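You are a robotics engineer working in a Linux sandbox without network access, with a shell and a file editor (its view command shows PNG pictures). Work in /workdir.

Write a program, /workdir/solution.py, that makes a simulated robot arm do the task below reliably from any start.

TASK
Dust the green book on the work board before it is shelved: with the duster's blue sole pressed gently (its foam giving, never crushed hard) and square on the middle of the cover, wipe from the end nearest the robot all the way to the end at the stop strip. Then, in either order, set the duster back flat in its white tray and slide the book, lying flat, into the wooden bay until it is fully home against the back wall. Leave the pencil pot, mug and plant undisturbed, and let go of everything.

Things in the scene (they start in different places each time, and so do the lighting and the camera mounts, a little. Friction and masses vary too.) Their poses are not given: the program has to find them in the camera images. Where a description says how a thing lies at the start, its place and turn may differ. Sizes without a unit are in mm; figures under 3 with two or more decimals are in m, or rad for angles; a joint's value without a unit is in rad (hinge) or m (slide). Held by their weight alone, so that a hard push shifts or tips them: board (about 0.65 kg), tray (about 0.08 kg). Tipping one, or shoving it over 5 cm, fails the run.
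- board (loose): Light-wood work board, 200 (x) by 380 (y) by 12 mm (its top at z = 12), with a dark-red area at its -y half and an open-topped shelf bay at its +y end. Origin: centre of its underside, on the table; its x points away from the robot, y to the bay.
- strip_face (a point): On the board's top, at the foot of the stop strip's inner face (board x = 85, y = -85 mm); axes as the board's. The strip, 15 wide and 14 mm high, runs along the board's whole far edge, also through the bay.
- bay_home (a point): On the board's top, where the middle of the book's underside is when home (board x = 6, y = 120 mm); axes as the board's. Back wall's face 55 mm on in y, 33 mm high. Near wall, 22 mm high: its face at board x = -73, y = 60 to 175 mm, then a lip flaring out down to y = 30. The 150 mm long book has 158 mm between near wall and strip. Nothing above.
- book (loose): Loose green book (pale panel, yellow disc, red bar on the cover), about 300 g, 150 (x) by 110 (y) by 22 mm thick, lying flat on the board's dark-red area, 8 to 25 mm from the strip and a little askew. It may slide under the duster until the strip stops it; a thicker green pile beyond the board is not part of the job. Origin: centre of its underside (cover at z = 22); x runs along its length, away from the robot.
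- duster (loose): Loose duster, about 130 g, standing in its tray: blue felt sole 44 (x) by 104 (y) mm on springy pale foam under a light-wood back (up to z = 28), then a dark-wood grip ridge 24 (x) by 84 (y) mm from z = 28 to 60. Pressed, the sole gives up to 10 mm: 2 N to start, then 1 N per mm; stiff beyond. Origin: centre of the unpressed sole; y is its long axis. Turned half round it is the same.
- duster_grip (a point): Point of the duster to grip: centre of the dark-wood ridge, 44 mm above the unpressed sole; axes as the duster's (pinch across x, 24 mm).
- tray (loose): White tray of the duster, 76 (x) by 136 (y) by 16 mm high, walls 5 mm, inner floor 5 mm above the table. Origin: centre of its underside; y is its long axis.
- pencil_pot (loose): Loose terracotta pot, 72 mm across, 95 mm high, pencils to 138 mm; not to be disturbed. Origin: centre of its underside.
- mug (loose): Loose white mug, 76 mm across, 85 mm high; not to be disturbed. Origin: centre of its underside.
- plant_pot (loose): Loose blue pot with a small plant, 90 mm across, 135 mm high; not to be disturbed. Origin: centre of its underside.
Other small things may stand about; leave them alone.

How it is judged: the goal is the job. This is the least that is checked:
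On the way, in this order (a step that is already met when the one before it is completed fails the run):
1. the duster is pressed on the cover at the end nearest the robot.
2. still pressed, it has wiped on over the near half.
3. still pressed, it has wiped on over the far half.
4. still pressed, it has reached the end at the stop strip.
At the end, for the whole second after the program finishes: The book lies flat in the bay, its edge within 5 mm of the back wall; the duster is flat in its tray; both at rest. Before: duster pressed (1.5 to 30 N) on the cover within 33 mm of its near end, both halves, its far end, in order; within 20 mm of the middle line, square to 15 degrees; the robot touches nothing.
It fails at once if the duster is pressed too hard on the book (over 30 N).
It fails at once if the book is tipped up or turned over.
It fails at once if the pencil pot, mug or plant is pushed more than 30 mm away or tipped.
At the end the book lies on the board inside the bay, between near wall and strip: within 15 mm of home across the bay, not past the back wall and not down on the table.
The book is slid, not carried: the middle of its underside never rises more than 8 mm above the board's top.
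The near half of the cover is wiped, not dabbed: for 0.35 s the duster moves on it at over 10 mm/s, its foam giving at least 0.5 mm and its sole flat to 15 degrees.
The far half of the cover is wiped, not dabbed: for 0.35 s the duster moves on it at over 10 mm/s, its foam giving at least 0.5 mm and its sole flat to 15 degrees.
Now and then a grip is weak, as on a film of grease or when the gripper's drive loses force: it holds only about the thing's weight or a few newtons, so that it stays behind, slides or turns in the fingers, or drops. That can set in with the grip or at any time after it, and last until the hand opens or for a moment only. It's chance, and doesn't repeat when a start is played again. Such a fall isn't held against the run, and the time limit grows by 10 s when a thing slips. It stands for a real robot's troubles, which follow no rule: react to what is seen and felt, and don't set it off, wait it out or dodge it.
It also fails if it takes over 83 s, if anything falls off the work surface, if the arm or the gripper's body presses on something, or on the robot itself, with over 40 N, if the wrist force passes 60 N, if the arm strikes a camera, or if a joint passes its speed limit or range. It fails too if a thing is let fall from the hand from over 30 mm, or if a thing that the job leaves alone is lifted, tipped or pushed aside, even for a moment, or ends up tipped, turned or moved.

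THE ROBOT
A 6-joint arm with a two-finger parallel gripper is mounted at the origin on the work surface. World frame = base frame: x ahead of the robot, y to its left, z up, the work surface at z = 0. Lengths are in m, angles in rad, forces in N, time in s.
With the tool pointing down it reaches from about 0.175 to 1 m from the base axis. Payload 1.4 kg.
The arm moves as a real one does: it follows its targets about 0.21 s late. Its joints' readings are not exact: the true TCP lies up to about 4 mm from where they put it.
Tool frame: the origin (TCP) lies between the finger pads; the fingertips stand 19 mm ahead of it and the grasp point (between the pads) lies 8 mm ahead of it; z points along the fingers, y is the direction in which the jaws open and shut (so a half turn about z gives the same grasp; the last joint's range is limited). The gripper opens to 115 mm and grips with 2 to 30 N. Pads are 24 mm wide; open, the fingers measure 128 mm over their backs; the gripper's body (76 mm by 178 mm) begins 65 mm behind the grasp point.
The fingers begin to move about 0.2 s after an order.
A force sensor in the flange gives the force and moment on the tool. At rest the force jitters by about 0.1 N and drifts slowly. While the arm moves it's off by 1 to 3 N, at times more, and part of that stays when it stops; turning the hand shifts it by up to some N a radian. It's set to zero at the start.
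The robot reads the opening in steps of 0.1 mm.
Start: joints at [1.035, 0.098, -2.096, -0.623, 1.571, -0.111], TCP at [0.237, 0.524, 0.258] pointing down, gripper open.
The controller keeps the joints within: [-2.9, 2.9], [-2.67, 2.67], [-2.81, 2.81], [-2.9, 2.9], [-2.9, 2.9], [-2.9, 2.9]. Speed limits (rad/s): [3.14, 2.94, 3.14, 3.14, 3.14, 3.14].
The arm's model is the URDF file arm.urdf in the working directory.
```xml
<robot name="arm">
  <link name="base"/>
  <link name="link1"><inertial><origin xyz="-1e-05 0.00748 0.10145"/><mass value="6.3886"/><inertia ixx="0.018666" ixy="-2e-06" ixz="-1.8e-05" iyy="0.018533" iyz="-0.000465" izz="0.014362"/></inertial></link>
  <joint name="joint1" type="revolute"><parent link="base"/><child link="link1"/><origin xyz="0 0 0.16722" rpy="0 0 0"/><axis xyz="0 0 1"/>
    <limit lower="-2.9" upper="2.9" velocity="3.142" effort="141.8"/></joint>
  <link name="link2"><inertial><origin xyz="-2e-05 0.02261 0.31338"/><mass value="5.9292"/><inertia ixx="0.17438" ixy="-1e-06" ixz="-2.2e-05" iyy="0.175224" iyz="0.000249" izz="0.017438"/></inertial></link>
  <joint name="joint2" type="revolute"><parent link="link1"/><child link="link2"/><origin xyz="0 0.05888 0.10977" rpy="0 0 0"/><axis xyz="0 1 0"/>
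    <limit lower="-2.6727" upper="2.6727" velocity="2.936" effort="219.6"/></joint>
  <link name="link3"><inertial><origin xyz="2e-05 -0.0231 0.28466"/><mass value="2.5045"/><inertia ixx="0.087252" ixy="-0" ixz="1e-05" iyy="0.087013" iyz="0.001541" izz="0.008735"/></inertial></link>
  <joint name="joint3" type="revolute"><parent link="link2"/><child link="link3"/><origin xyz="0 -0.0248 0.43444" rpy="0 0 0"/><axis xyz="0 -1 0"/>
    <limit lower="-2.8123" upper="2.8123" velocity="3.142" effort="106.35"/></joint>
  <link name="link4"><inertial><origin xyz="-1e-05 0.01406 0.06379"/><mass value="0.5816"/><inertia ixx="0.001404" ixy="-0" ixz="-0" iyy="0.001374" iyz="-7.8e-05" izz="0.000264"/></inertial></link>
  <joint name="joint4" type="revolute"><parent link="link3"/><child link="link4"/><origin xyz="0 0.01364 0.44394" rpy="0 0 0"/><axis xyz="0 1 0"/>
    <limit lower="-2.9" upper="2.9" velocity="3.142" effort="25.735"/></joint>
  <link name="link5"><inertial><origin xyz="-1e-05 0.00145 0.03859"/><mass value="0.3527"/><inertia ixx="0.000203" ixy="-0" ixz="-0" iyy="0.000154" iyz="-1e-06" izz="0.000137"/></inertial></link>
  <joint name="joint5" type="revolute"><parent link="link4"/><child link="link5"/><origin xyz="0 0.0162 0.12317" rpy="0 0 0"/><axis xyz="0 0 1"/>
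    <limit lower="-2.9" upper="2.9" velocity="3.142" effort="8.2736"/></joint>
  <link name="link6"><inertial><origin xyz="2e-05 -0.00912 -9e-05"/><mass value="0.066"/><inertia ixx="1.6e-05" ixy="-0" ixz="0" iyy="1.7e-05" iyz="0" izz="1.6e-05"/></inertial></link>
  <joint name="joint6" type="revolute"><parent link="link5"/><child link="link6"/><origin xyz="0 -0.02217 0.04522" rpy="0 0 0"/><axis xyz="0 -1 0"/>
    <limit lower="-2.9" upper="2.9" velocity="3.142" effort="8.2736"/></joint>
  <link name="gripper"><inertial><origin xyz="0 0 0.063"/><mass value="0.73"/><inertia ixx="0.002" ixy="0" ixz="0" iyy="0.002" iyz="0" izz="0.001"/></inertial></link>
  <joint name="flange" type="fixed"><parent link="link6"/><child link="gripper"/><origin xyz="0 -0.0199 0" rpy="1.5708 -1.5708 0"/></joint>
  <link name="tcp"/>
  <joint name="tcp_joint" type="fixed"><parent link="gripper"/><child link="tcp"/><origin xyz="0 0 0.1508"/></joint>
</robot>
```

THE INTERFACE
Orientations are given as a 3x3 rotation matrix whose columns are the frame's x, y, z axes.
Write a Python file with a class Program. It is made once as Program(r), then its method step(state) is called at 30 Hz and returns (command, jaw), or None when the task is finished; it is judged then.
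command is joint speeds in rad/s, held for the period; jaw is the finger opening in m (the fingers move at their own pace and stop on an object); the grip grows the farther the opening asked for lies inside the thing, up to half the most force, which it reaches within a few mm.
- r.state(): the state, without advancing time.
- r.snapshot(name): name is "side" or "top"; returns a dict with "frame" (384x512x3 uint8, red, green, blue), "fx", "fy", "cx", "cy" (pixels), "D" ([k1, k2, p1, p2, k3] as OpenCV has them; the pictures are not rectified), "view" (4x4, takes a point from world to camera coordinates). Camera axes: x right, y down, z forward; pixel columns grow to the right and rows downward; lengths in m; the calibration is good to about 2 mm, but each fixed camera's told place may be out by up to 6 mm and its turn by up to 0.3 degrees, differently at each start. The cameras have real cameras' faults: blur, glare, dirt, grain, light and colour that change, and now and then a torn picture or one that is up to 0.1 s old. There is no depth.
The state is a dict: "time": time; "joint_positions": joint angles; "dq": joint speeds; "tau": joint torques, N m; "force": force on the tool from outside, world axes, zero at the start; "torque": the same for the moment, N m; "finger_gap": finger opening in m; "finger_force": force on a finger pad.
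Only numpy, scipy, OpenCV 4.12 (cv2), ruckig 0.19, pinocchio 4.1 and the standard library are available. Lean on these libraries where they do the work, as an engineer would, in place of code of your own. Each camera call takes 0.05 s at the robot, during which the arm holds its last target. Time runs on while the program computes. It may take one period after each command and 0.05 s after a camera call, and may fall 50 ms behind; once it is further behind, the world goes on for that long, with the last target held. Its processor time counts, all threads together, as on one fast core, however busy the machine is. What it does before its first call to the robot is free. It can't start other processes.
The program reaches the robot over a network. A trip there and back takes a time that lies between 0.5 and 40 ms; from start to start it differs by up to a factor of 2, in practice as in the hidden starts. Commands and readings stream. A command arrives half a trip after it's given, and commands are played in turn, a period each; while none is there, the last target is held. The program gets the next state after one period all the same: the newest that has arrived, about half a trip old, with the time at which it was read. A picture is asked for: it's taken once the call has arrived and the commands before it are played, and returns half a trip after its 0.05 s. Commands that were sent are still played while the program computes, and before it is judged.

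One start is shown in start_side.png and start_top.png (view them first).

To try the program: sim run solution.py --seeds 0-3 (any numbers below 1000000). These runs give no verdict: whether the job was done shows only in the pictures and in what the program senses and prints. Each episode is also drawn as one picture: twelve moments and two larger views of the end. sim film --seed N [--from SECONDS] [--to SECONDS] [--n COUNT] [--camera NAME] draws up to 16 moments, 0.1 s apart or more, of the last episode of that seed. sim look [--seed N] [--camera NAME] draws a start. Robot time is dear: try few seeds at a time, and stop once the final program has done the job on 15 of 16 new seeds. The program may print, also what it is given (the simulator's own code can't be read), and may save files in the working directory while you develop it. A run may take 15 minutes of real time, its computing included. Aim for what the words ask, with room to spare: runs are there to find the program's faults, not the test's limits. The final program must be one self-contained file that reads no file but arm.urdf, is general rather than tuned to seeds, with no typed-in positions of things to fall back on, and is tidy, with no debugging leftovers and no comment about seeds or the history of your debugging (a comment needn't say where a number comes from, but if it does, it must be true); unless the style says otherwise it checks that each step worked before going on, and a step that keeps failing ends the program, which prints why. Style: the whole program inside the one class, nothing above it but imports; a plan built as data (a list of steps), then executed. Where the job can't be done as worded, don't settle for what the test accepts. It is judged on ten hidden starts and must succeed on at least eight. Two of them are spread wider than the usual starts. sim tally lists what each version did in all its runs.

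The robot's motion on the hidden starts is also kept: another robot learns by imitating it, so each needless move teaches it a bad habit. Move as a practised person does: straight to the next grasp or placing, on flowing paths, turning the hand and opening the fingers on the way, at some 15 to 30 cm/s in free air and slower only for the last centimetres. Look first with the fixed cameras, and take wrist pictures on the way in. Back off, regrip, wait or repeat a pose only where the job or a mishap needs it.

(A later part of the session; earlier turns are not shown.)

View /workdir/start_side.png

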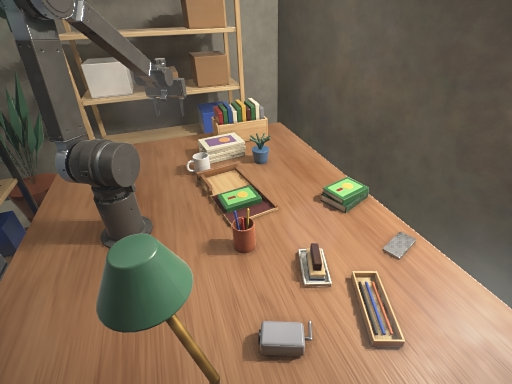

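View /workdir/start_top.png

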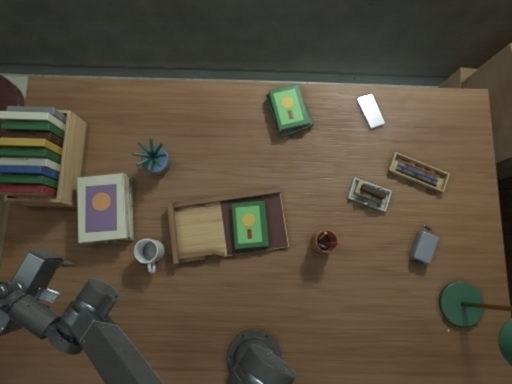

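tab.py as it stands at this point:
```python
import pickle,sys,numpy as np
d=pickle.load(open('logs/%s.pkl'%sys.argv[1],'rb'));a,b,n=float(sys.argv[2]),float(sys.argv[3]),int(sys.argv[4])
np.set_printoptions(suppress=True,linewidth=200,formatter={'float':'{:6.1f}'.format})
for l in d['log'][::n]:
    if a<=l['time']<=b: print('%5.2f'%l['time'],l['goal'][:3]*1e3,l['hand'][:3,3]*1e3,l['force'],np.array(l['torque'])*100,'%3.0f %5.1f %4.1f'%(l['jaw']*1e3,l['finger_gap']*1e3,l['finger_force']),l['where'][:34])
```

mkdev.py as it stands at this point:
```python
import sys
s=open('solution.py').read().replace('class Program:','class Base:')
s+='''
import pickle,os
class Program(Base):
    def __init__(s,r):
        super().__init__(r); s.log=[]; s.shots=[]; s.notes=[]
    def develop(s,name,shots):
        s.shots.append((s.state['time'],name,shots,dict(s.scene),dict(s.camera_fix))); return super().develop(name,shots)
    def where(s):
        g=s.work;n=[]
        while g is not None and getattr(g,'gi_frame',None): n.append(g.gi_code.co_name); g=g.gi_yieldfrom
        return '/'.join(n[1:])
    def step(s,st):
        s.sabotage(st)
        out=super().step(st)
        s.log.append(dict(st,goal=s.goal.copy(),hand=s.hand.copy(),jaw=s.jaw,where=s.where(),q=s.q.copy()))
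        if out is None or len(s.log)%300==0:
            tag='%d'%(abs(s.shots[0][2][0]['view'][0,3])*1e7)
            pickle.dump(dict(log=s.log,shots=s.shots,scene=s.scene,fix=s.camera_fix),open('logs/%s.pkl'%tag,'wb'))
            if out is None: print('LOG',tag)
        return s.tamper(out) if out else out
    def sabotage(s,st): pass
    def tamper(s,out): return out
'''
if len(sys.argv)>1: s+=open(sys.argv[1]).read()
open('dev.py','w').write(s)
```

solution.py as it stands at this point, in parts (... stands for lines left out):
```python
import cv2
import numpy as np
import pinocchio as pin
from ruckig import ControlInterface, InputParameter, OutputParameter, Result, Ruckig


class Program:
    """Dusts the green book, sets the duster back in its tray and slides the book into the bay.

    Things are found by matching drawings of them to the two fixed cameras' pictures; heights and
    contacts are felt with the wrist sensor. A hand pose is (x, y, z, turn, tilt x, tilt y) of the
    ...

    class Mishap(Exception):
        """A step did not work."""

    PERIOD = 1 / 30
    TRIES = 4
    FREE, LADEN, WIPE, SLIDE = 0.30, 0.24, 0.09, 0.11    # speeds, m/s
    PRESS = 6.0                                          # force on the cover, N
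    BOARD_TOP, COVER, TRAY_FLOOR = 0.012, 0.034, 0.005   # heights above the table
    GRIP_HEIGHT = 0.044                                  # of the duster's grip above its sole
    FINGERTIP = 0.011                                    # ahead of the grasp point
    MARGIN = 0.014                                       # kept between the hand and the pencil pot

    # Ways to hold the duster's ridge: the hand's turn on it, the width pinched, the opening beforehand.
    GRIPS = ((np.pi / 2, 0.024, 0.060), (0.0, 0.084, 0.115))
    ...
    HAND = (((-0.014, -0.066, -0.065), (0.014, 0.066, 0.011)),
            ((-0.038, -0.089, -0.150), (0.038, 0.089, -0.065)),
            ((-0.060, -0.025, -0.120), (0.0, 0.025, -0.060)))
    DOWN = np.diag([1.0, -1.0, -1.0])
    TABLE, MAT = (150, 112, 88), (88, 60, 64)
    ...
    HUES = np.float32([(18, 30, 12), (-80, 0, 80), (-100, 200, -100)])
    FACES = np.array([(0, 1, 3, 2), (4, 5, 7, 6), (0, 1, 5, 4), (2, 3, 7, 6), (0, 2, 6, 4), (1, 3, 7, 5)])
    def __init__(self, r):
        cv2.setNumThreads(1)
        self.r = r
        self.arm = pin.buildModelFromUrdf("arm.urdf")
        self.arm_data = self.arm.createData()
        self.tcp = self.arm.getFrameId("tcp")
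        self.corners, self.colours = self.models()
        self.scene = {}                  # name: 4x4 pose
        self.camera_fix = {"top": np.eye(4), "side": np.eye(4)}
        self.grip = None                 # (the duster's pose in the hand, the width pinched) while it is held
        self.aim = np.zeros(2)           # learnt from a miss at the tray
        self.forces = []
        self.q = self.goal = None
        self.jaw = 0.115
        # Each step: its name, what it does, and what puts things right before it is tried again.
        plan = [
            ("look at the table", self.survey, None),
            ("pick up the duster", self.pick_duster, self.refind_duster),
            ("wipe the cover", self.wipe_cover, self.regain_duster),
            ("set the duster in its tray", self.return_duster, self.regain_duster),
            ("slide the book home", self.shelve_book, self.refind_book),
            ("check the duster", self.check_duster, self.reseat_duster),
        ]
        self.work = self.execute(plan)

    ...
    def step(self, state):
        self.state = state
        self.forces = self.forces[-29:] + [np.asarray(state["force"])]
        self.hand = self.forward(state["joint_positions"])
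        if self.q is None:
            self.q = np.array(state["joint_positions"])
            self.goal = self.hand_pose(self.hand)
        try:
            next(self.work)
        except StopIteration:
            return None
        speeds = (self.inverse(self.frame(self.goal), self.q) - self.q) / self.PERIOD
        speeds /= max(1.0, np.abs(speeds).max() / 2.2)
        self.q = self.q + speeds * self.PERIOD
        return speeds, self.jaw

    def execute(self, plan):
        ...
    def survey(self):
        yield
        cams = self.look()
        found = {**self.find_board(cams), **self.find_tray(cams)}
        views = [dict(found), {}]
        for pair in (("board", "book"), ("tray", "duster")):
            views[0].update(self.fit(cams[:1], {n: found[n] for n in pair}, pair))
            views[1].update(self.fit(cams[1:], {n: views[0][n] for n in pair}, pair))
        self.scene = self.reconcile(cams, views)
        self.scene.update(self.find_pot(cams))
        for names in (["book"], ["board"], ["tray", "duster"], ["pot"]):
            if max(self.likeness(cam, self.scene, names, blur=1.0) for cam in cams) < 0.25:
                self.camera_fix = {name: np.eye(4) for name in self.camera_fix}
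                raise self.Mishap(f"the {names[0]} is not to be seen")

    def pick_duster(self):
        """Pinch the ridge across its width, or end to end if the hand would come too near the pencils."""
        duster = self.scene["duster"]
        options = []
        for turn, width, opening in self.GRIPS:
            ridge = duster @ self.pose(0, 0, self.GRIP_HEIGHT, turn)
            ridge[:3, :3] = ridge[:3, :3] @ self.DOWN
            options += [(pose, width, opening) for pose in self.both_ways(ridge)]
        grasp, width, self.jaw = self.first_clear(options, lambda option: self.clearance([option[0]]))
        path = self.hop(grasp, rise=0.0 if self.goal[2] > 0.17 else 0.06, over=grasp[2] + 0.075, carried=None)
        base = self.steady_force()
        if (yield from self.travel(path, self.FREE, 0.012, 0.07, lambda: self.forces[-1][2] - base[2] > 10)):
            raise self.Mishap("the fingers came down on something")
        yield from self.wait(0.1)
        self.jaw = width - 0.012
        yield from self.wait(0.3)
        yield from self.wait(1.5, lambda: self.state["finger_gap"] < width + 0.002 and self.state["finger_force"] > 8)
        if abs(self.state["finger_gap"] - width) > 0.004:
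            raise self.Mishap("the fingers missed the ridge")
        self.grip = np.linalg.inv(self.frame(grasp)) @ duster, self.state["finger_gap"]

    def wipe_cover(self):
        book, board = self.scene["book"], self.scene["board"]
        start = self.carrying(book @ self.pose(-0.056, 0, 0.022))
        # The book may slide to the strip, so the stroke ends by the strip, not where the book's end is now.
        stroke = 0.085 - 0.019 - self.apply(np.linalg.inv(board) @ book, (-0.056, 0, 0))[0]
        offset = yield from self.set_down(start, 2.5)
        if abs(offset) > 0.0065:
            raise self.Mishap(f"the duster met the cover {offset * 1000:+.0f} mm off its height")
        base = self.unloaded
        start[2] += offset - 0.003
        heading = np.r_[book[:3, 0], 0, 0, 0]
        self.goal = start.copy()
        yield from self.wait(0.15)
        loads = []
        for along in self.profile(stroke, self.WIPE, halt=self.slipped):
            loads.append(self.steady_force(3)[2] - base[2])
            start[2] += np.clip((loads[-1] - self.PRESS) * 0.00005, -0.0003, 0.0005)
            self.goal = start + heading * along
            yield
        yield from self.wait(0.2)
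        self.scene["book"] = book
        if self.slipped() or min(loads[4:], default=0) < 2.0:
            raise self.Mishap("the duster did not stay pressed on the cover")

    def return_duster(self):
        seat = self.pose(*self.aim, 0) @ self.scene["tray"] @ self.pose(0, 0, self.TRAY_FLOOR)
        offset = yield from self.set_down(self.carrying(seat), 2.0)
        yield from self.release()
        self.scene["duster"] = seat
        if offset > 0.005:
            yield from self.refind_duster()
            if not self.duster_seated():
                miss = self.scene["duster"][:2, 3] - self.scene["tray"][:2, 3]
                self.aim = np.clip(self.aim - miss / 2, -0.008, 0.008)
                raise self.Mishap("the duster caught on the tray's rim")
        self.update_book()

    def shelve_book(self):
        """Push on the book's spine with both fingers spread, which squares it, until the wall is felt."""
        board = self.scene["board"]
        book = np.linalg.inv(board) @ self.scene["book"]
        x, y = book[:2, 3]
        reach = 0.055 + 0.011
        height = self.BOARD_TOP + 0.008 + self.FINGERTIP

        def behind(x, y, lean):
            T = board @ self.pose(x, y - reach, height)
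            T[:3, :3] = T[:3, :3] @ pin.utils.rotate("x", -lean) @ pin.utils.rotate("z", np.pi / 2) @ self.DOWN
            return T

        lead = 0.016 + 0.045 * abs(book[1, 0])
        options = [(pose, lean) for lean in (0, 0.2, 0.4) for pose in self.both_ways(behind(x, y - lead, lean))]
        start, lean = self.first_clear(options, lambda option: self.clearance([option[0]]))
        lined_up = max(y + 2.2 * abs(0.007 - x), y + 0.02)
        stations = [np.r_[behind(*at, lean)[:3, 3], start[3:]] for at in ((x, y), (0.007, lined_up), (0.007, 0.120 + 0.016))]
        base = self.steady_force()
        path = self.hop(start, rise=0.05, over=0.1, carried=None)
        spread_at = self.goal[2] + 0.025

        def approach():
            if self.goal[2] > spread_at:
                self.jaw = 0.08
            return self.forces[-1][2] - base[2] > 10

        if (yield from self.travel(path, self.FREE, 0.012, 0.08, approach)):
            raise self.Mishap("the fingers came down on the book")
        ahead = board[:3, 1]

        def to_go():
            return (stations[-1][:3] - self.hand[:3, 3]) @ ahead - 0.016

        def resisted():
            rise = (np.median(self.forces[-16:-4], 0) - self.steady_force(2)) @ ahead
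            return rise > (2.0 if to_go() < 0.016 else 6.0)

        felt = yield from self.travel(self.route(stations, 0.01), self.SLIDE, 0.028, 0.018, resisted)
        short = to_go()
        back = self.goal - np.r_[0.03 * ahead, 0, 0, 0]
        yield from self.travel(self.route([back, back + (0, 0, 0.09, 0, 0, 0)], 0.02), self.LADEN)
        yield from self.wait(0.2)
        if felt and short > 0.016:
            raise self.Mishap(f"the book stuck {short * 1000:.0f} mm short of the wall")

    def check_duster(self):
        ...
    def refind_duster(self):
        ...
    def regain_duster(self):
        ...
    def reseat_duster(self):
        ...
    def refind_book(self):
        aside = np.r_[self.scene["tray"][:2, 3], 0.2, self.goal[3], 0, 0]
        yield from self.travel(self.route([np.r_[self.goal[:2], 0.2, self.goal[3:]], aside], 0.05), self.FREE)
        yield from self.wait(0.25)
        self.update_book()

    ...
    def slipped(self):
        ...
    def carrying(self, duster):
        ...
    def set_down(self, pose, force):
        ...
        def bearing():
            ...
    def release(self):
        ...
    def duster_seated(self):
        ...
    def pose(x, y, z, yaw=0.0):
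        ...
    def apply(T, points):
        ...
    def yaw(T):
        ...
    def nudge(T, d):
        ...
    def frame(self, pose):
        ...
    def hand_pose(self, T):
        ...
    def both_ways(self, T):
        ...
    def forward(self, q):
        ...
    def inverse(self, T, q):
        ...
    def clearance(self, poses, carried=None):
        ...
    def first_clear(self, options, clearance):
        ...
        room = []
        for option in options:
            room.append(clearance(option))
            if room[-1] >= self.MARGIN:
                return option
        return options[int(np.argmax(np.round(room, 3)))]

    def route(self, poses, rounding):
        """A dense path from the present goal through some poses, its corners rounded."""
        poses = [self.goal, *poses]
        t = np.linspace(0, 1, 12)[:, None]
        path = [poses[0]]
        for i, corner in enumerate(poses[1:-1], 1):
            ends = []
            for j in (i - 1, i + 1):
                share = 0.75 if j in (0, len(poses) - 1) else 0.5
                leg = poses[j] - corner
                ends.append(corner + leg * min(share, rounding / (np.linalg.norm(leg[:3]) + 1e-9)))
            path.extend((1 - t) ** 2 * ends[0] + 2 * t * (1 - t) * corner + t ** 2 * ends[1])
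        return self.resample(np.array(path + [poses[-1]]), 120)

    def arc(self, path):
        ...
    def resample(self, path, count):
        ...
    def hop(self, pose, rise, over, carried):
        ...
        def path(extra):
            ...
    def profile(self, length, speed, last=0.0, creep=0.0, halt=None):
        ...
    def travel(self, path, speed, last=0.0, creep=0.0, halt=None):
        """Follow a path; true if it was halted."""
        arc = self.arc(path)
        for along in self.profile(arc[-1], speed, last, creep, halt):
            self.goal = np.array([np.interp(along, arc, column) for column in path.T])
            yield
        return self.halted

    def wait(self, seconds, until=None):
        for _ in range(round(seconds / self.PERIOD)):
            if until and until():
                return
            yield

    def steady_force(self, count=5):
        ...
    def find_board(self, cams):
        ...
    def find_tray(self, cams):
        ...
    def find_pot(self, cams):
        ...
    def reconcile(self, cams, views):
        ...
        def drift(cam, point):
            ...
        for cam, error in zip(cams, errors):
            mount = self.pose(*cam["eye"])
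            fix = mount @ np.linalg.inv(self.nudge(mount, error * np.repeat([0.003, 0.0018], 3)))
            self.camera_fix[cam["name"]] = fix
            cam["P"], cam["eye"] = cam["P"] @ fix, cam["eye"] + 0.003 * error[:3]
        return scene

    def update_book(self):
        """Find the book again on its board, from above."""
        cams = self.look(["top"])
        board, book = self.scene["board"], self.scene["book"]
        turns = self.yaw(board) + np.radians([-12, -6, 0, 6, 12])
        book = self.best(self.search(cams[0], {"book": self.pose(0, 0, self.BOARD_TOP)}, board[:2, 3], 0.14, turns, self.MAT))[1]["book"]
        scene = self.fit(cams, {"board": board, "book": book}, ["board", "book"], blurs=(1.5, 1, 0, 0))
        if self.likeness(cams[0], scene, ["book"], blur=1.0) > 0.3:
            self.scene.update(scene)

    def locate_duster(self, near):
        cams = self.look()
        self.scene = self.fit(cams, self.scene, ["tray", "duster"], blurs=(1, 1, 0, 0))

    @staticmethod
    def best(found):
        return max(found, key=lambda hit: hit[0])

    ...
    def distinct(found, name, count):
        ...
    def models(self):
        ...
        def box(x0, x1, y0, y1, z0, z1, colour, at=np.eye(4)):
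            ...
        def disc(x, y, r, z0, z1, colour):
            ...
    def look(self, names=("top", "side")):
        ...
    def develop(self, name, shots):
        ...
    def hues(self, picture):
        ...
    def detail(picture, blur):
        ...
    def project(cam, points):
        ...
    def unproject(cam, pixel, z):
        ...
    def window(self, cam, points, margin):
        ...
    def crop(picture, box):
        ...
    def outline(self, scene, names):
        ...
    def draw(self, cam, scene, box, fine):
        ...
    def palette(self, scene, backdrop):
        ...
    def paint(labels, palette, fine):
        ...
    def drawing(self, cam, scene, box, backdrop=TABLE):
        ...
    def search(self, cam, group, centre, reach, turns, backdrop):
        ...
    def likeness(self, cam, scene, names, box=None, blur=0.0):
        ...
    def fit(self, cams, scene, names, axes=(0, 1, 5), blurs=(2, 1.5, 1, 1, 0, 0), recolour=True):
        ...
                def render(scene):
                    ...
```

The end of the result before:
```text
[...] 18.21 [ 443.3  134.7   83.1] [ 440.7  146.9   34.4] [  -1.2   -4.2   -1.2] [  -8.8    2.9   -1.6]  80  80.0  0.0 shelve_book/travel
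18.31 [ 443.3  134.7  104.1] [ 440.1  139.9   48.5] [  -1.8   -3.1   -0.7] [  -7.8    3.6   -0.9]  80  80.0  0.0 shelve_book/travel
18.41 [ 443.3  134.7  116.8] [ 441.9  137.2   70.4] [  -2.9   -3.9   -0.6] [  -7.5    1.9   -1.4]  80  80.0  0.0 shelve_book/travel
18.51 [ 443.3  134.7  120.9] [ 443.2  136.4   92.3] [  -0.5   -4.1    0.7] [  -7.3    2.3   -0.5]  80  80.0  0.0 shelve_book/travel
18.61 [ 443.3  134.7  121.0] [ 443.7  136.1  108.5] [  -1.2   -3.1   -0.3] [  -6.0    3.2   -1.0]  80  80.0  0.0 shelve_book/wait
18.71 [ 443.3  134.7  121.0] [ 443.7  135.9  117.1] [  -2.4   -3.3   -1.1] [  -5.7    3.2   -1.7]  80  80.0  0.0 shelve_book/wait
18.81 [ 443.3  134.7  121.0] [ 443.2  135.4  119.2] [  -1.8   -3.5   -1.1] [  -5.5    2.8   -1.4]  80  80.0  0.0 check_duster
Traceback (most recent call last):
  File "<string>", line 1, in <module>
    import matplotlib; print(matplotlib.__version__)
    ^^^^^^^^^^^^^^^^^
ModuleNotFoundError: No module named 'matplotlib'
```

```bash
cd /workdir; cat > shots.py <<'E'
import pickle,sys
from solution import *
d=pickle.load(open('logs/%s.pkl'%sys.argv[1],'rb'));P=Program(None);P.camera_fix=d['fix'];A=[]
f=lambda T:np.r_[T[:2,3]*1000,np.degrees(P.yaw(T))].round(1)
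sc=[s[3] for s in d['shots']][2:]+[d['scene']]
for s in sc: print('board',f(s['board']),'book',f(np.linalg.inv(s['board'])@s['book']),'duster',f(np.linalg.inv(s['tray'])@s['duster']))
B=sc[0]['board']
for t,n,sh,_,_ in d['shots']:
    if n!='top':continue
    cam=P.develop(n,sh)
    X,Y=np.meshgrid(np.arange(.14,-.14,-.0007),np.arange(.32,-.5,-.0007),indexing='ij')
    A.append(cv2.remap(cam['image'],np.float32(P.project(cam,P.apply(B,np.dstack([X,Y,0*X+.03])))),None,2))
cv2.imwrite('z.png',np.uint8(np.clip(np.vstack(A)[...,::-1]*1.2,0,255)))
E
python3 shots.py 78552; sim film --seed 3 --from 14.6 --to 16.2 --n 8 --camera top
```

View /workdir/z.png

```text
board [437.1 104.3   1.9] book [-13.3 -86.8  -3.6] duster [0. 0. 0.]
board [437.4 104.4   2.1] book [-14.2 -87.   -4.4] duster [0. 0. 0.]
board [437.4 104.4   2.1] book [-14.2 -87.   -4.4] duster [0. 0. 0.]
board [437.4 104.4   2.1] book [-14.2 -87.   -4.4] duster [ 6.   2.4 -1.5]
picture: /workdir/pics/part_0_3.png
```

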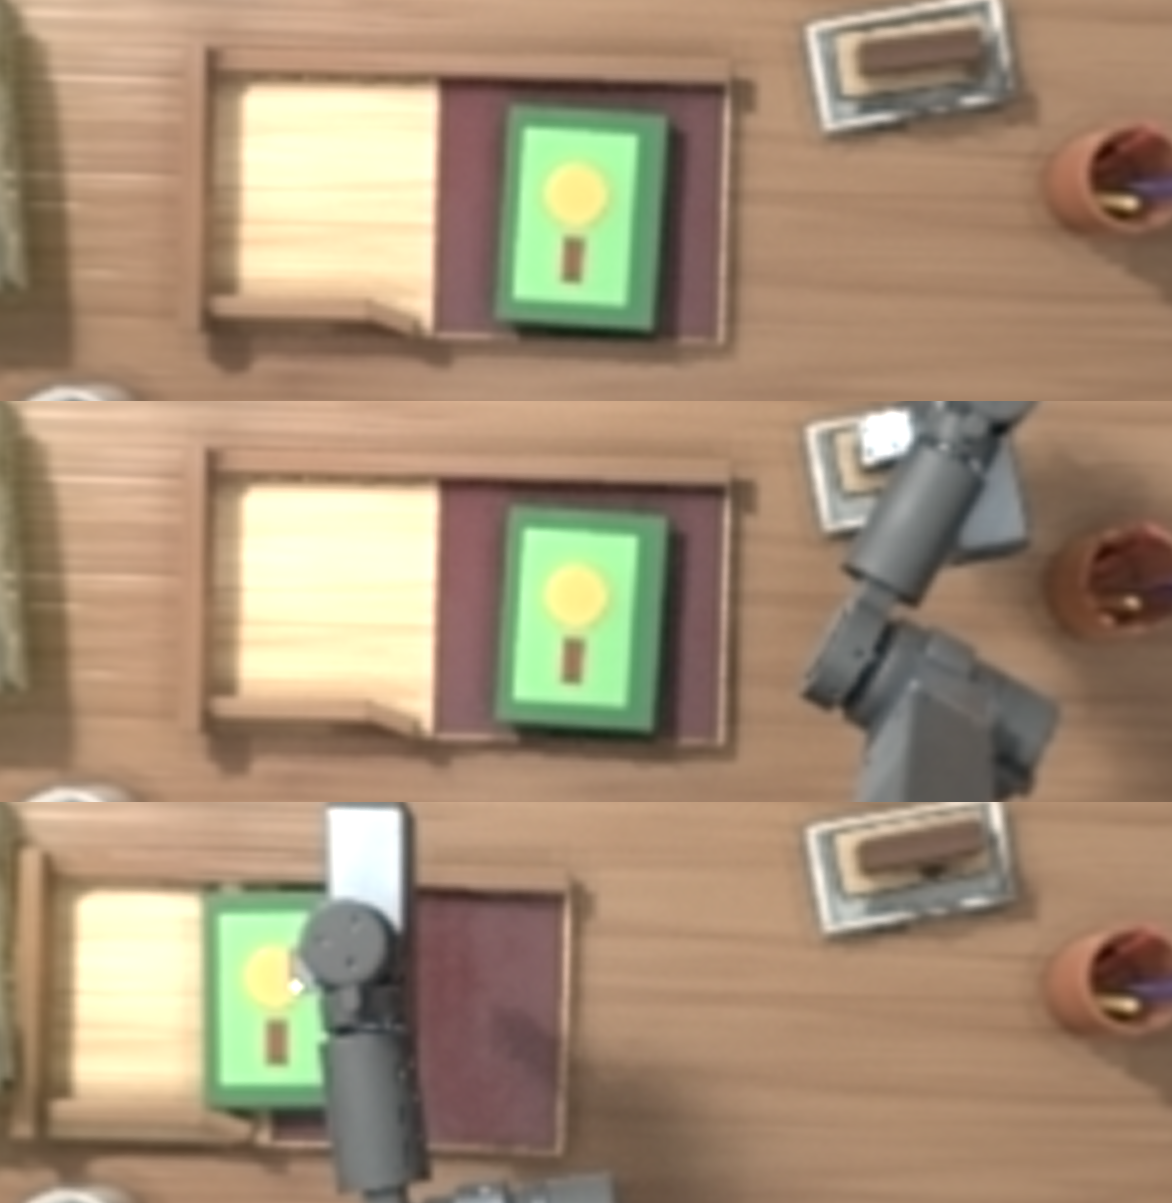

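```bash
cd /workdir; cat > ed.py <<'E'
import re
class Ed:
    def __init__(s): s.t=open('solution.py').read()
    def rep(s,a,b):
        assert s.t.count(a)==1,(s.t.count(a),a); s.t=s.t.replace(a,b)
    def meth(s,name,new):
        a=s.t.index('    def %s('%name); m=re.search(r'\n\n    (def |@|# ---)',s.t[a:]); b=a+m.start()+1 if m else len(s.t)
        s.t=s.t[:a]+new.lstrip('\n')+s.t[b:]
    def save(s): open('solution.py','w').write(s.t)
E
python3 - <<'E'
from ed import Ed
e=Ed()
e.rep("import pinocchio as pin\n","import pinocchio as pin\nfrom scipy.optimize import linprog\n")
e.rep("    PRESS = 6.0  ","    PRESS = 6.5  ")
e.rep("        self.forces = []\n","        self.forces, self.drags = [], []\n")
e.rep('''        self.hand = self.forward(state''','''        # The level force at the fingertips, from the moment, which is far less noisy than the force.
        self.drags = self.drags[-29:] + [np.cross((0, 0, 1), state["torque"]) / 0.165]
        self.hand = self.forward(state''')
e.rep("< 0.25:\n                self.camera_fix","< 0.12:\n                self.camera_fix")
e.rep('''np.linalg.inv(self.frame(grasp)) @ duster, self''','''np.linalg.inv(self.frame(np.r_[grasp[:2], self.hand[2, 3], grasp[3:]])) @ duster, self''')
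e.meth('wipe_cover','''
    def wipe_cover(self):
        book, board = self.scene["book"], self.scene["board"]
        # The book may slide to the strip, so the stroke ends by the strip, not where the book's end is now.
        stroke = 0.085 - 0.018 - self.apply(np.linalg.inv(board) @ book, (-0.056, 0, 0))[0]
        offset, unloaded = yield from self.set_down(book @ self.pose(-0.056, 0, 0.022), self.PRESS)
        if abs(offset) > 0.0055:
            raise self.Mishap(f"the duster has shifted in the fingers: it met the cover {offset * 1000:+.0f} mm off")

        def faulty():
            return self.slipped() or abs(self.steady_force()[2] - unloaded - self.PRESS) > 3.8

        yield from self.wait(0.1)
        halted = yield from self.travel(self.route([self.goal + np.r_[stroke * book[:3, 0], 0, 0, 0]]), self.WIPE, halt=faulty)
        yield from self.wait(0.15)
        if halted or faulty():
            raise self.Mishap("the duster did not stay evenly pressed on the cover")
''')
e.meth('return_duster','''
    def return_duster(self):
        seat = self.pose(*self.aim, 0) @ self.scene["tray"] @ self.pose(0, 0, self.TRAY_FLOOR)
        offset, _ = yield from self.set_down(seat, 2.5)
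        yield from self.release()
        self.scene["duster"] = seat
        if offset > 0.005:
            yield from self.refind_duster()
            if not self.duster_seated():
                miss = self.scene["duster"][:2, 3] - self.scene["tray"][:2, 3]
                self.aim = np.clip(self.aim - miss / 2, -0.008, 0.008)
                raise self.Mishap("the duster caught on the tray's rim")
        self.update_book()
''')
e.meth('shelve_book','''
    def square_book(self):
        """Unless the wipe has taken it there, nudge the book against the strip: that lines it up with the bay."""
        board = self.scene["board"]
        x, y = (np.linalg.inv(board) @ self.scene["book"])[:2, 3]
        if x > 0.0075:
            return
        yield from self.reach_behind([board @ self.pose(x - 0.075 - 0.014 - 0.014, y, 0)], 0.012, (0.0,))
        yield from self.push(board[:3, 0], 0.014, 0.010 - x, 0.0015, 0.035)
        self.scene["book"] = board @ self.pose(0.010, y, self.BOARD_TOP)

    def shelve_book(self):
        """Push on the book's spine with the fingers spread, which keeps it square, until the back wall is felt."""
        board = self.scene["board"]
        x, y = (np.linalg.inv(board) @ self.scene["book"])[:2, 3]
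        yield from self.reach_behind([board @ self.pose(x, y - 0.055 - 0.010 - 0.016, 0)], 0.080, (0.0, 0.2, 0.4))
        short = yield from self.push(board[:3, 1], 0.016, 0.120 - y, 0.008, self.SLIDE)
        back = self.goal - np.r_[0.07 * board[:3, 1], 0, 0, 0]
        yield from self.travel(self.route([back, back + (0, 0, 0.06, 0, 0, 0)], 0.04), self.LADEN)
        yield from self.wait(0.1)
        self.scene["book"] = board @ self.pose(0.006, 0.120 - max(short, 0), self.BOARD_TOP)
        if short > 0.010:
            raise self.Mishap(f"the book stuck {short * 1000:.0f} mm short of the wall")
        if self.update_book():
            short = 0.120 - (np.linalg.inv(self.scene["board"]) @ self.scene["book"])[1, 3]
            if short > 0.006:
                raise self.Mishap(f"the book is seen {short * 1000:.0f} mm short of the wall")
''')
e.rep('''            ("slide the book home", self.shelve_book, self.refind_book),''','''            ("square the book on the strip", self.square_book, self.refind_book),
            ("slide the book home", self.shelve_book, self.resquare_book),''')
e.rep('''        self.update_book()

    # ---------------------------------------------------------------- handling the duster''','''        if not self.update_book():
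            raise self.Mishap("the book is not to be seen")

    def resquare_book(self):
        yield from self.refind_book()
        if (np.linalg.inv(self.scene["board"]) @ self.scene["book"])[1, 3] < 0.015:
            yield from self.square_book()

    # ---------------------------------------------------------------- handling the book

    def reach_behind(self, places, opening, leans):
        """Bring the fingertips down to the board, jaws along its x; lean over the book if the pot is close behind."""
        options = []
        for lean in leans:
            T = self.pose(0, 0, self.BOARD_TOP + 0.007 + self.FINGERTIP) @ places[0]
            T[:3, :3] = T[:3, :3] @ pin.utils.rotate("x", -lean) @ pin.utils.rotate("z", np.pi / 2) @ self.DOWN
            options += self.both_ways(T)
        start = self.first_clear(options, lambda pose: self.clearance([pose]))
        by_book = self.goal[2] < self.COVER
        path = self.hop(start, rise=0.0 if self.goal[2] > 0.17 else 0.03 if by_book else 0.05, over=0.068 if by_book else 0.1, carried=None)
        free = self.goal[:3].copy()

        def landed():
            if np.linalg.norm(self.hand[:3, 3] - free) > 0.02:
                self.jaw = opening
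            return self.bumped()

        if (yield from self.travel(path, self.FREE, 0.012, 0.08, landed)):
            raise self.Mishap("the fingers came down on something")
        yield from self.wait(0.1)

    def push(self, ahead, lead, distance, excess, speed):
        """Meet the book about `lead` ahead and slide it `distance`, or at most `excess` more, to its stop.

        Ends a little way back from the book; returns how far short of the distance it came.
        """
        start, across = self.goal.copy(), np.cross((0, 0, 1), ahead)
        free = np.median(self.drags[-4:], 0)
        course = [lead + 0.016, 0.04, 0.0, 0.0]
        met, loads, aside = None, [], 0.0

        def advance():
            return (self.hand[:3, 3] - start[:3]) @ ahead

        def stopped():
            level = np.median(loads[:-2]) if len(loads) > 6 else 2.5
            return len(loads) > 1 and min(loads[-2:]) > 1.25 * level + 0.7

        for along in self.profile(course, stopped):
            drag = self.drags[-1] - free
            if met is None and -drag @ ahead > 0.45:
                met = advance()
                course[:] = min(met, lead + 0.01) + distance + excess, speed, excess + 0.005, 0.018
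            if met is not None:
                loads.append(-drag @ ahead)
                # Give way to a side wall.
                aside += 0.0002 * np.clip(drag @ across - np.clip(drag @ across, -0.4, 0.4), -1.5, 1.5)
            # Rising a little keeps the fingers' friction from pinning the book down.
            rise = min(0.02 * along, 0.003)
            self.goal = start + np.r_[along * ahead + aside * across + (0, 0, rise), 0, 0, 0]
            yield
        if not self.halted:
            yield from self.wait(0.25, lambda: advance() > along - 0.0015)
        short = distance - (advance() - met) if met is not None else None
        yield from self.ease(self.goal + np.r_[(advance() - along - 0.006) * ahead, 0, 0, 0], 0.15)
        if met is None:
            raise self.Mishap("the fingers did not meet the book")
        return short

    # ---------------------------------------------------------------- handling the duster''')
e.rep("[board @ self.pose(x - 0.075 - 0.014 - 0.014, y, 0)]","board @ self.pose(x - 0.075 - 0.014 - 0.014, y, 0)")
e.rep("[board @ self.pose(x, y - 0.055 - 0.010 - 0.016, 0)]","board @ self.pose(x, y - 0.055 - 0.010 - 0.016, 0)")
e.rep("def reach_behind(self, places,","def reach_behind(self, place,");e.rep("places[0]","place")
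e.meth('carrying','''
    def bumped(self):
        return self.steady_force(2)[2] - np.median(self.forces[-15:], 0)[2] > 7
''')
e.rep('''        base = self.steady_force()
        if (yield from self.travel(path, self.FREE, 0.012, 0.07, lambda: self.forces[-1][2] - base[2] > 10)):''','''        if (yield from self.travel(path, self.FREE, 0.012, 0.07, self.bumped)):''')
e.meth('set_down','''
    def set_down(self, duster, force):
        """Carry the duster to a pose and lower it until it bears with a force.

        Returns how far above that pose the sole touched, and the upward force read just before.
        """
        pose = self.both_ways(duster @ np.linalg.inv(self.grip[0]))[0]
        path = self.hop(pose - (0, 0, 0.012, 0, 0, 0), rise=0.03, over=self.COVER + self.GRIP_HEIGHT + 0.028, carried=self.grip[0])
        touch, aloft = [], []

        def bearing():
            away = self.hand[:3, 3] - pose[:3]
            if aloft or self.hand[2, 3] > start + 0.015:
                aloft.append(self.forces[-1][2])
            if len(aloft) > 8 and not touch and np.linalg.norm(away[:2]) < 0.04:
                unloaded = np.median(aloft[-14:-3])
                load = np.mean(aloft[-2:]) - unloaded
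                if load > (3.0 if away[2] < 0.016 else 4.0):
                    # The foam gives 1 mm a newton beyond its first two.
                    touch.extend((away[2] + min(load - 2, 4) / 1000, unloaded))
            return bool(touch) or self.slipped()

        start = self.hand[2, 3]
        yield from self.travel(path, self.LADEN, 0.020, 0.025, bearing)
        yield from self.wait(0.3, bearing)
        if self.slipped():
            raise self.Mishap("the duster slipped out of the fingers")
        if not touch:
            raise self.Mishap("the duster met nothing")
        yield from self.ease(np.r_[self.goal[:2], pose[2] + touch[0] - (force - 2) / 1000, self.goal[3:]], 0.1)
        return touch
''')
e.rep("def route(self, poses, rounding):","def route(self, poses, rounding=0.0):")
e.meth('profile','''
    def profile(self, course, halt):
        """Jerk-limited progress along a course, which may change on the way; brakes once halt() is true.

        A course is (length, speed, length of the last part, the creeping speed there).
        """
        otg, now, then = Ruckig(1, self.PERIOD), InputParameter(1), OutputParameter(1)
        now.max_acceleration, now.max_jerk = [0.9], [8.0]
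        self.halted = False
        while True:
            length, speed, last, creep = course
            closing = last == 0 or now.current_position[0] >= length - last - 1e-4
            self.halted = self.halted or bool(halt and halt())
            if self.halted:
                now.control_interface, now.target_velocity, now.max_jerk = ControlInterface.Velocity, [0.0], [30.0]
            elif closing:
                now.target_position, now.target_velocity, now.max_velocity = [length], [0.0], [1.001 * (creep or speed)]
            else:
                now.target_position, now.target_velocity, now.max_velocity = [length - last], [creep], [speed]
            result = otg.update(now, then)
            then.pass_to_input(now)
            yield then.new_position[0]
            if result != Result.Working and (closing or self.halted):
                return
''')
e.rep("self.profile(arc[-1], speed, last, creep, halt)","self.profile((arc[-1], speed, last, creep), halt)")
e.rep('''    def wait(self''','''    def ease(self, pose, seconds):
        for self.goal in np.linspace(self.goal, pose, round(seconds / self.PERIOD) + 1)[1:]:
            yield

    def wait(self''')
e.meth('update_book','''
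    def update_book(self):
        """Find the book and its board again, from above; true if the book was seen."""
        top = self.look(["top"])[0]
        board = self.scene["board"]
        turns = self.yaw(board) + np.radians([-12, -6, 0, 6, 12])
        hits = self.search(top, {"book": self.pose(0, 0, self.BOARD_TOP)}, board[:2, 3], 0.15, turns, self.MAT)
        scene = self.fit([top], {"board": board, **self.best(hits)[1]}, ["board", "book"], blurs=(1.5, 1, 0, 0))
        seen = self.likeness(top, scene, ["book"], blur=1.0) > 0.35
        if seen:
            self.scene.update(scene)
        return seen
''')
e.save()
E
python3 mkdev.py; sim run dev.py --seeds 3 --film
```

```text
seed 3: stopped at 15.11 s: the force at the wrist passed 60 N (15.11 s, 0.82 s of it while the program computed)
  peaks (forces smoothed over 0.04 s; joint_speed as a share of its limit): {'wrist_N': 64.76, 'joint_speed': 0.35}
seed 3 drawn, picture: /workdir/pics/film_52_3.png
1 run
```

```bash
cd /workdir; sim film --seed 3 --from 13.4 --to 15.1 --n 8 --camera side; sed -i "s/len(s.log)%300==0/len(s.log)%15==0 and (len(s.log)%150==0 or abs(st['force']).max()>15)/; s/if out is None or/if out is None or abs(st['force']).max()>25 or/" mkdev.py
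```

View /workdir/pics/film_52_3.png

```text
picture: /workdir/pics/part_1_3.png
```

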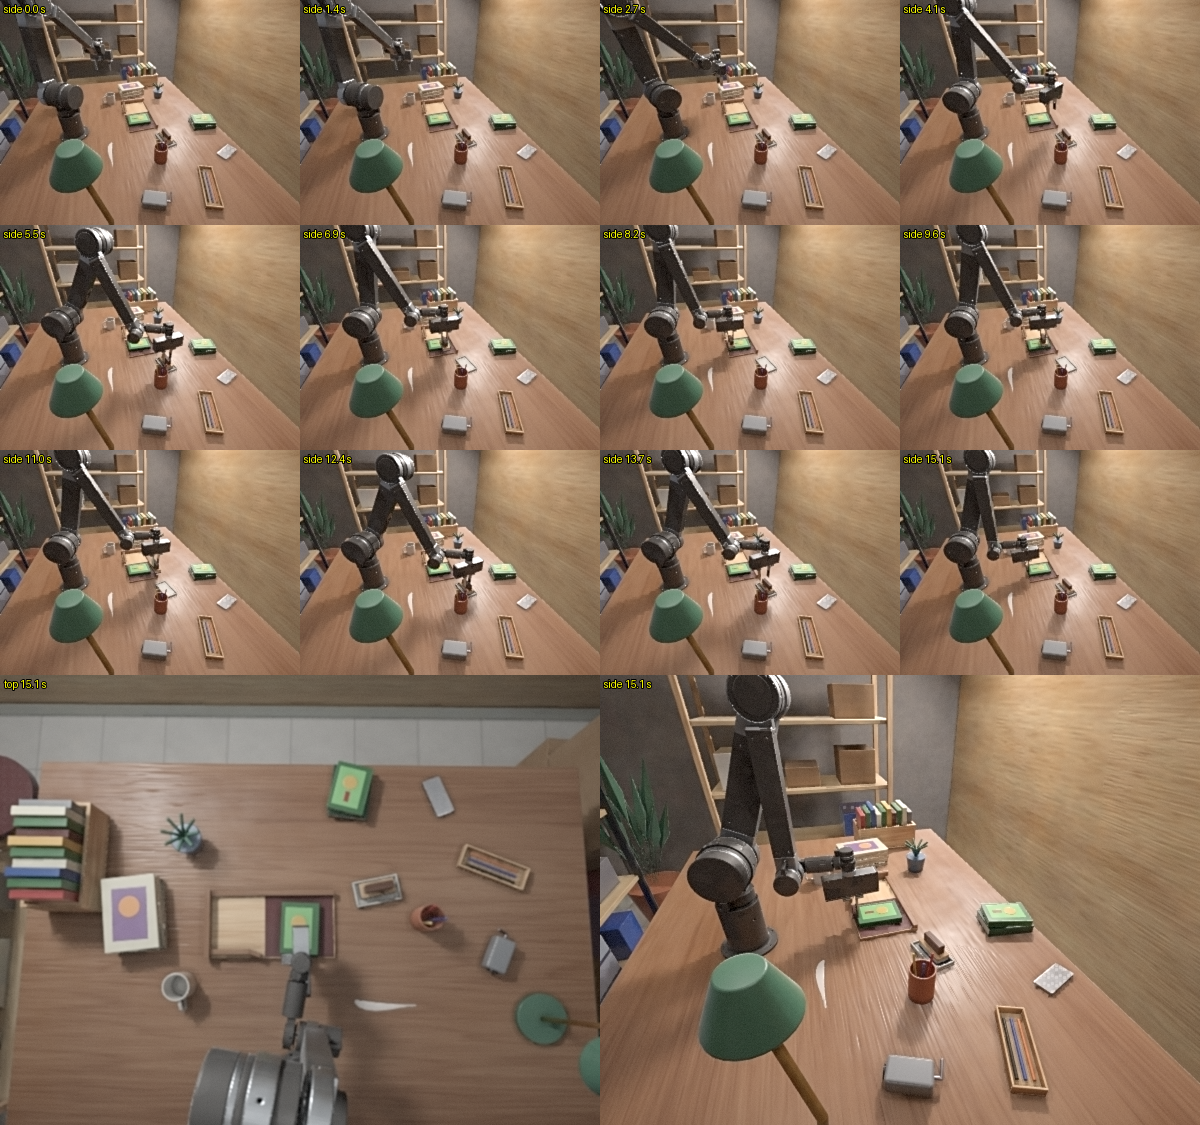

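View /workdir/pics/part_1_3.png

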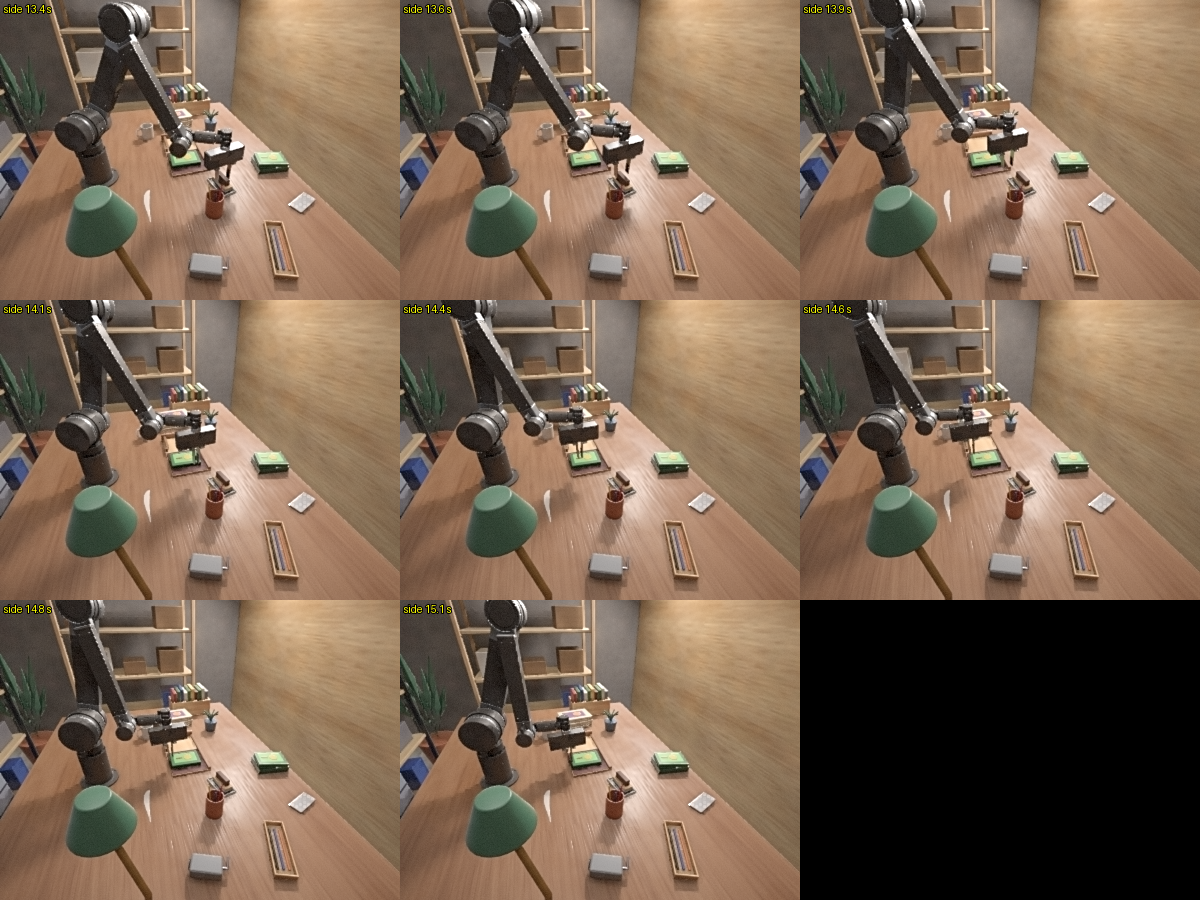

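```bash
cd /workdir; python3 mkdev.py; sim run dev.py --seeds 3; python3 tab.py 78552 13.9 16 1; python3 - <<'E'
import pickle,numpy as np
d=pickle.load(open('logs/78552.pkl','rb'))
np.set_printoptions(precision=3,suppress=True)
for l in d['log'][-24::2]: print(l['q'],np.array(l['joint_positions']))
print(d['scene']['book'])
E
```

```text
seed 3: stopped at 15.13 s: the force at the wrist passed 60 N (15.13 s, 0.84 s of it while the program computed)
  peaks (forces smoothed over 0.04 s; joint_speed as a share of its limit): {'wrist_N': 64.5, 'joint_speed': 0.35}
seed 3 drawn, picture: /workdir/pics/film_53_3.png
1 run
13.90 [ 445.6 -109.0  100.0] [ 498.7 -162.3  101.2] [  -1.9   -4.7   -1.3] [  -7.4    1.7   -1.6]  12  41.8  0.0 square_book/reach_behind/travel
13.93 [ 438.5 -102.0  100.0] [ 491.8 -155.3  101.3] [  -2.5   -4.1   -0.5] [  -7.2    2.6   -1.2]  12  36.7  0.0 square_book/reach_behind/travel
13.97 [ 431.5  -94.9  100.0] [ 484.8 -148.3  101.3] [  -2.3   -4.1   -1.3] [  -7.3    2.0   -1.4]  12  31.6  0.0 square_book/reach_behind/travel
14.00 [ 424.4  -87.9  100.0] [ 477.9 -141.3  101.3] [  -2.5   -3.4    0.1] [  -7.4    2.3   -0.8]  12  26.4  0.0 square_book/reach_behind/travel
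14.03 [ 417.4  -80.8  100.0] [ 470.9 -134.3  101.4] [  -3.4   -3.2    0.0] [  -7.1    2.9   -1.5]  12  21.1  0.0 square_book/reach_behind/travel
14.07 [ 410.3  -73.8  100.0] [ 464.0 -127.3  101.4] [  -4.2   -4.1    0.1] [  -7.0    2.3   -1.6]  12  16.6  0.0 square_book/reach_behind/travel
14.10 [ 403.3  -66.7  100.0] [ 457.0 -120.2  101.4] [  -3.1   -3.5   -0.3] [  -7.2    2.3   -0.8]  12  14.3  0.0 square_book/reach_behind/travel
14.13 [ 396.2  -59.7  100.0] [ 450.0 -113.2  101.5] [  -3.5   -3.4   -0.3] [  -7.0    2.3   -0.8]  12  13.1  0.0 square_book/reach_behind/travel
14.17 [ 389.2  -52.6  100.0] [ 443.0 -106.1  101.5] [  -2.1   -4.1   -0.3] [  -6.6    2.0   -0.5]  12  12.5  0.0 square_book/reach_behind/travel
14.20 [ 382.1  -45.6  100.0] [ 436.0  -99.0  101.5] [  -2.0   -3.8   -1.9] [  -7.1    1.7   -0.8]  12  12.3  0.0 square_book/reach_behind/travel
14.23 [ 375.1  -38.5  100.0] [ 429.0  -91.9  101.5] [  -1.7   -4.9   -1.4] [  -6.6    1.9   -1.9]  12  12.1  0.0 square_book/reach_behind/travel
14.27 [ 368.1  -31.4  100.0] [ 422.0  -84.8  101.5] [  -2.7   -3.7   -0.6] [  -7.5    2.2   -1.8]  12  12.1  0.0 square_book/reach_behind/travel
14.30 [ 361.0  -24.4  100.0] [ 415.0  -77.7  101.5] [  -1.1   -3.2   -0.4] [  -7.2    3.1   -1.2]  12  12.0  0.0 square_book/reach_behind/travel
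14.33 [ 354.0  -17.3  100.0] [ 407.9  -70.6  101.5] [  -0.9   -3.9   -0.1] [  -6.9    1.2   -0.2]  12  12.0  0.0 square_book/reach_behind/travel
14.37 [ 346.9  -10.3   99.9] [ 400.9  -63.5  101.4] [  -1.2   -4.6   -0.0] [  -6.8    2.9   -0.8]  12  12.0  0.0 square_book/reach_behind/travel
14.40 [ 339.9   -3.3   98.8] [ 393.9  -56.4  101.4] [  -1.9   -4.2   -0.6] [  -6.9    3.1   -1.3]  12  12.0  0.0 square_book/reach_behind/travel
14.43 [ 333.4    3.2   95.2] [ 386.8  -49.3  101.4] [  -1.1   -2.6   -0.4] [  -6.9    3.0   -1.0]  12  12.0  0.0 square_book/reach_behind/travel
14.47 [ 328.3    8.3   88.9] [ 379.8  -42.2  101.4] [  -1.7   -3.4    0.2] [  -7.0    3.2   -1.7]  12  12.0  0.0 square_book/reach_behind/travel
14.50 [ 325.3   11.4   81.0] [ 372.8  -35.1  101.4] [  -1.9   -3.6   -0.5] [  -6.6    3.8   -1.8]  12  12.0  0.0 square_book/reach_behind/travel
14.53 [ 323.9   12.7   73.0] [ 366.2  -28.1  101.4] [  -2.6   -3.5   -0.5] [  -5.3    7.6   -1.3]  12  12.0  0.0 square_book/reach_behind/travel
14.57 [ 323.5   13.1   65.8] [ 360.7  -21.5  101.6] [  -2.5   -4.6   -0.4] [  -4.1    9.4   -0.8]  12  12.0  0.0 square_book/reach_behind/travel
14.60 [ 323.5   13.1   59.6] [ 356.9  -15.5  101.8] [  -3.0   -4.3   -0.3] [  -2.4   11.3    0.1]  12  12.0  0.0 square_book/reach_behind/travel
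14.63 [ 323.5   13.1   54.4] [ 354.8  -10.3  101.6] [  -3.4   -3.9   -0.0] [  -1.9   11.0   -2.4]  12  12.0  0.0 square_book/reach_behind/travel
14.67 [ 323.5   13.1   50.2] [ 354.0   -6.0  100.5] [  -2.0   -3.5    0.5] [  -2.2    7.9   -1.3]  12  12.0  0.0 square_book/reach_behind/travel
14.70 [ 323.5   13.1   46.8] [ 353.9   -2.6   97.9] [  -3.1   -3.3    1.3] [  -2.4    6.2   -1.8]  12  12.0  0.0 square_book/reach_behind/travel
14.73 [ 323.5   13.1   43.9] [ 353.6    0.2   93.7] [  -2.5   -3.1    1.7] [  -3.8    5.0   -1.2]  12  12.0  0.0 square_book/reach_behind/travel
14.77 [ 323.5   13.1   41.2] [ 353.0    2.3   88.2] [  -2.6   -3.5    0.2] [  -3.3    4.0   -1.8]  12  12.0  0.0 square_book/reach_behind/travel
14.80 [ 323.5   13.1   38.6] [ 351.9    4.0   81.8] [  -1.8   -4.3    0.2] [  -5.5    3.8   -1.5]  12  12.0  0.0 square_book/reach_behind/travel
14.83 [ 323.5   13.1   35.9] [ 350.4    5.4   75.2] [  -3.1   -4.6    0.1] [  -5.6    4.1   -1.4]  12  12.0  0.0 square_book/reach_behind/travel
14.87 [ 323.5   13.1   33.5] [ 348.7    6.4   68.9] [  -3.1   -4.2   -0.4] [  -4.5    5.4   -1.8]  12  12.0  0.0 square_book/reach_behind/travel
14.90 [ 323.5   13.1   31.6] [ 347.1    7.2   63.2] [  -3.0   -4.5   -1.2] [  -6.0    5.5   -1.4]  12  12.0  0.0 square_book/reach_behind/travel
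14.93 [ 323.5   13.1   30.5] [ 345.6    7.9   58.2] [  -2.9   -4.1   -0.2] [  -5.2    6.0   -0.8]  12  12.0  0.0 square_book/reach_behind/travel
14.97 [ 323.5   13.1   30.1] [ 344.4    8.4   53.8] [  -3.1   -3.1   -0.6] [  -5.6    5.8   -2.2]  12  12.0  0.0 square_book/reach_behind/travel
15.00 [ 323.5   13.1   30.0] [ 343.3    8.8   50.1] [  -2.3   -3.9   -0.9] [  -5.9    5.3   -0.7]  12  12.0  0.0 square_book/reach_behind/travel
15.03 [ 323.5   13.1   30.0] [ 342.4    9.1   46.7] [  -2.6   -4.5   -1.2] [  -6.8    5.2   -1.8]  12  12.0  0.0 square_book/reach_behind/travel
15.07 [ 323.5   13.1   30.0] [ 342.5    9.1   44.8] [ -22.9   -3.4   59.1] [  13.0  290.8   -0.5]  12  11.9 29.9 square_book/reach_behind/wait
15.10 [ 323.5   13.1   30.0] [ 344.0    8.7   44.6] [ -17.5   -4.8   53.1] [ -19.5  206.6   -1.5]  12  11.9 26.1 square_book/reach_behind/wait
[-0.23   0.025 -2.725 -1.18   1.571  1.281] [-0.326  0.137 -2.585 -1.152  1.571  1.144]
[-0.199 -0.001 -2.76  -1.188  1.571  1.323] [-0.304  0.107 -2.623 -1.16   1.571  1.178]
[-0.171  0.033 -2.762 -1.251  1.571  1.361] [-0.279  0.077 -2.66  -1.167  1.571  1.214]
[-0.159  0.129 -2.762 -1.358  1.571  1.376] [-0.251  0.047 -2.696 -1.175  1.571  1.253]
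[-0.158  0.219 -2.762 -1.447  1.571  1.377] [-0.223  0.029 -2.725 -1.198  1.571  1.291]
[-0.158  0.283 -2.762 -1.508  1.571  1.377] [-0.198  0.04  -2.744 -1.248  1.571  1.322]
[-0.158  0.325 -2.762 -1.548  1.571  1.377] [-0.181  0.086 -2.752 -1.316  1.571  1.344]
[-0.158  0.361 -2.762 -1.581  1.571  1.377] [-0.171  0.152 -2.756 -1.384  1.571  1.357]
[-0.158  0.395 -2.762 -1.612  1.571  1.377] [-0.166  0.218 -2.758 -1.444  1.571  1.366]
[-0.158  0.415 -2.762 -1.63   1.571  1.377] [-0.163  0.275 -2.76  -1.495  1.571  1.37 ]
[-0.158  0.418 -2.762 -1.633  1.571  1.377] [-0.162  0.32  -2.761 -1.538  1.571  1.373]
[-0.158  0.418 -2.762 -1.633  1.571  1.377] [-0.161  0.356 -2.761 -1.577  1.57   1.374]
[[ 0.999  0.039  0.     0.426]
 [-0.039  0.999  0.     0.017]
 [ 0.     0.     1.     0.012]
 [ 0.     0.     0.     1.   ]]
```

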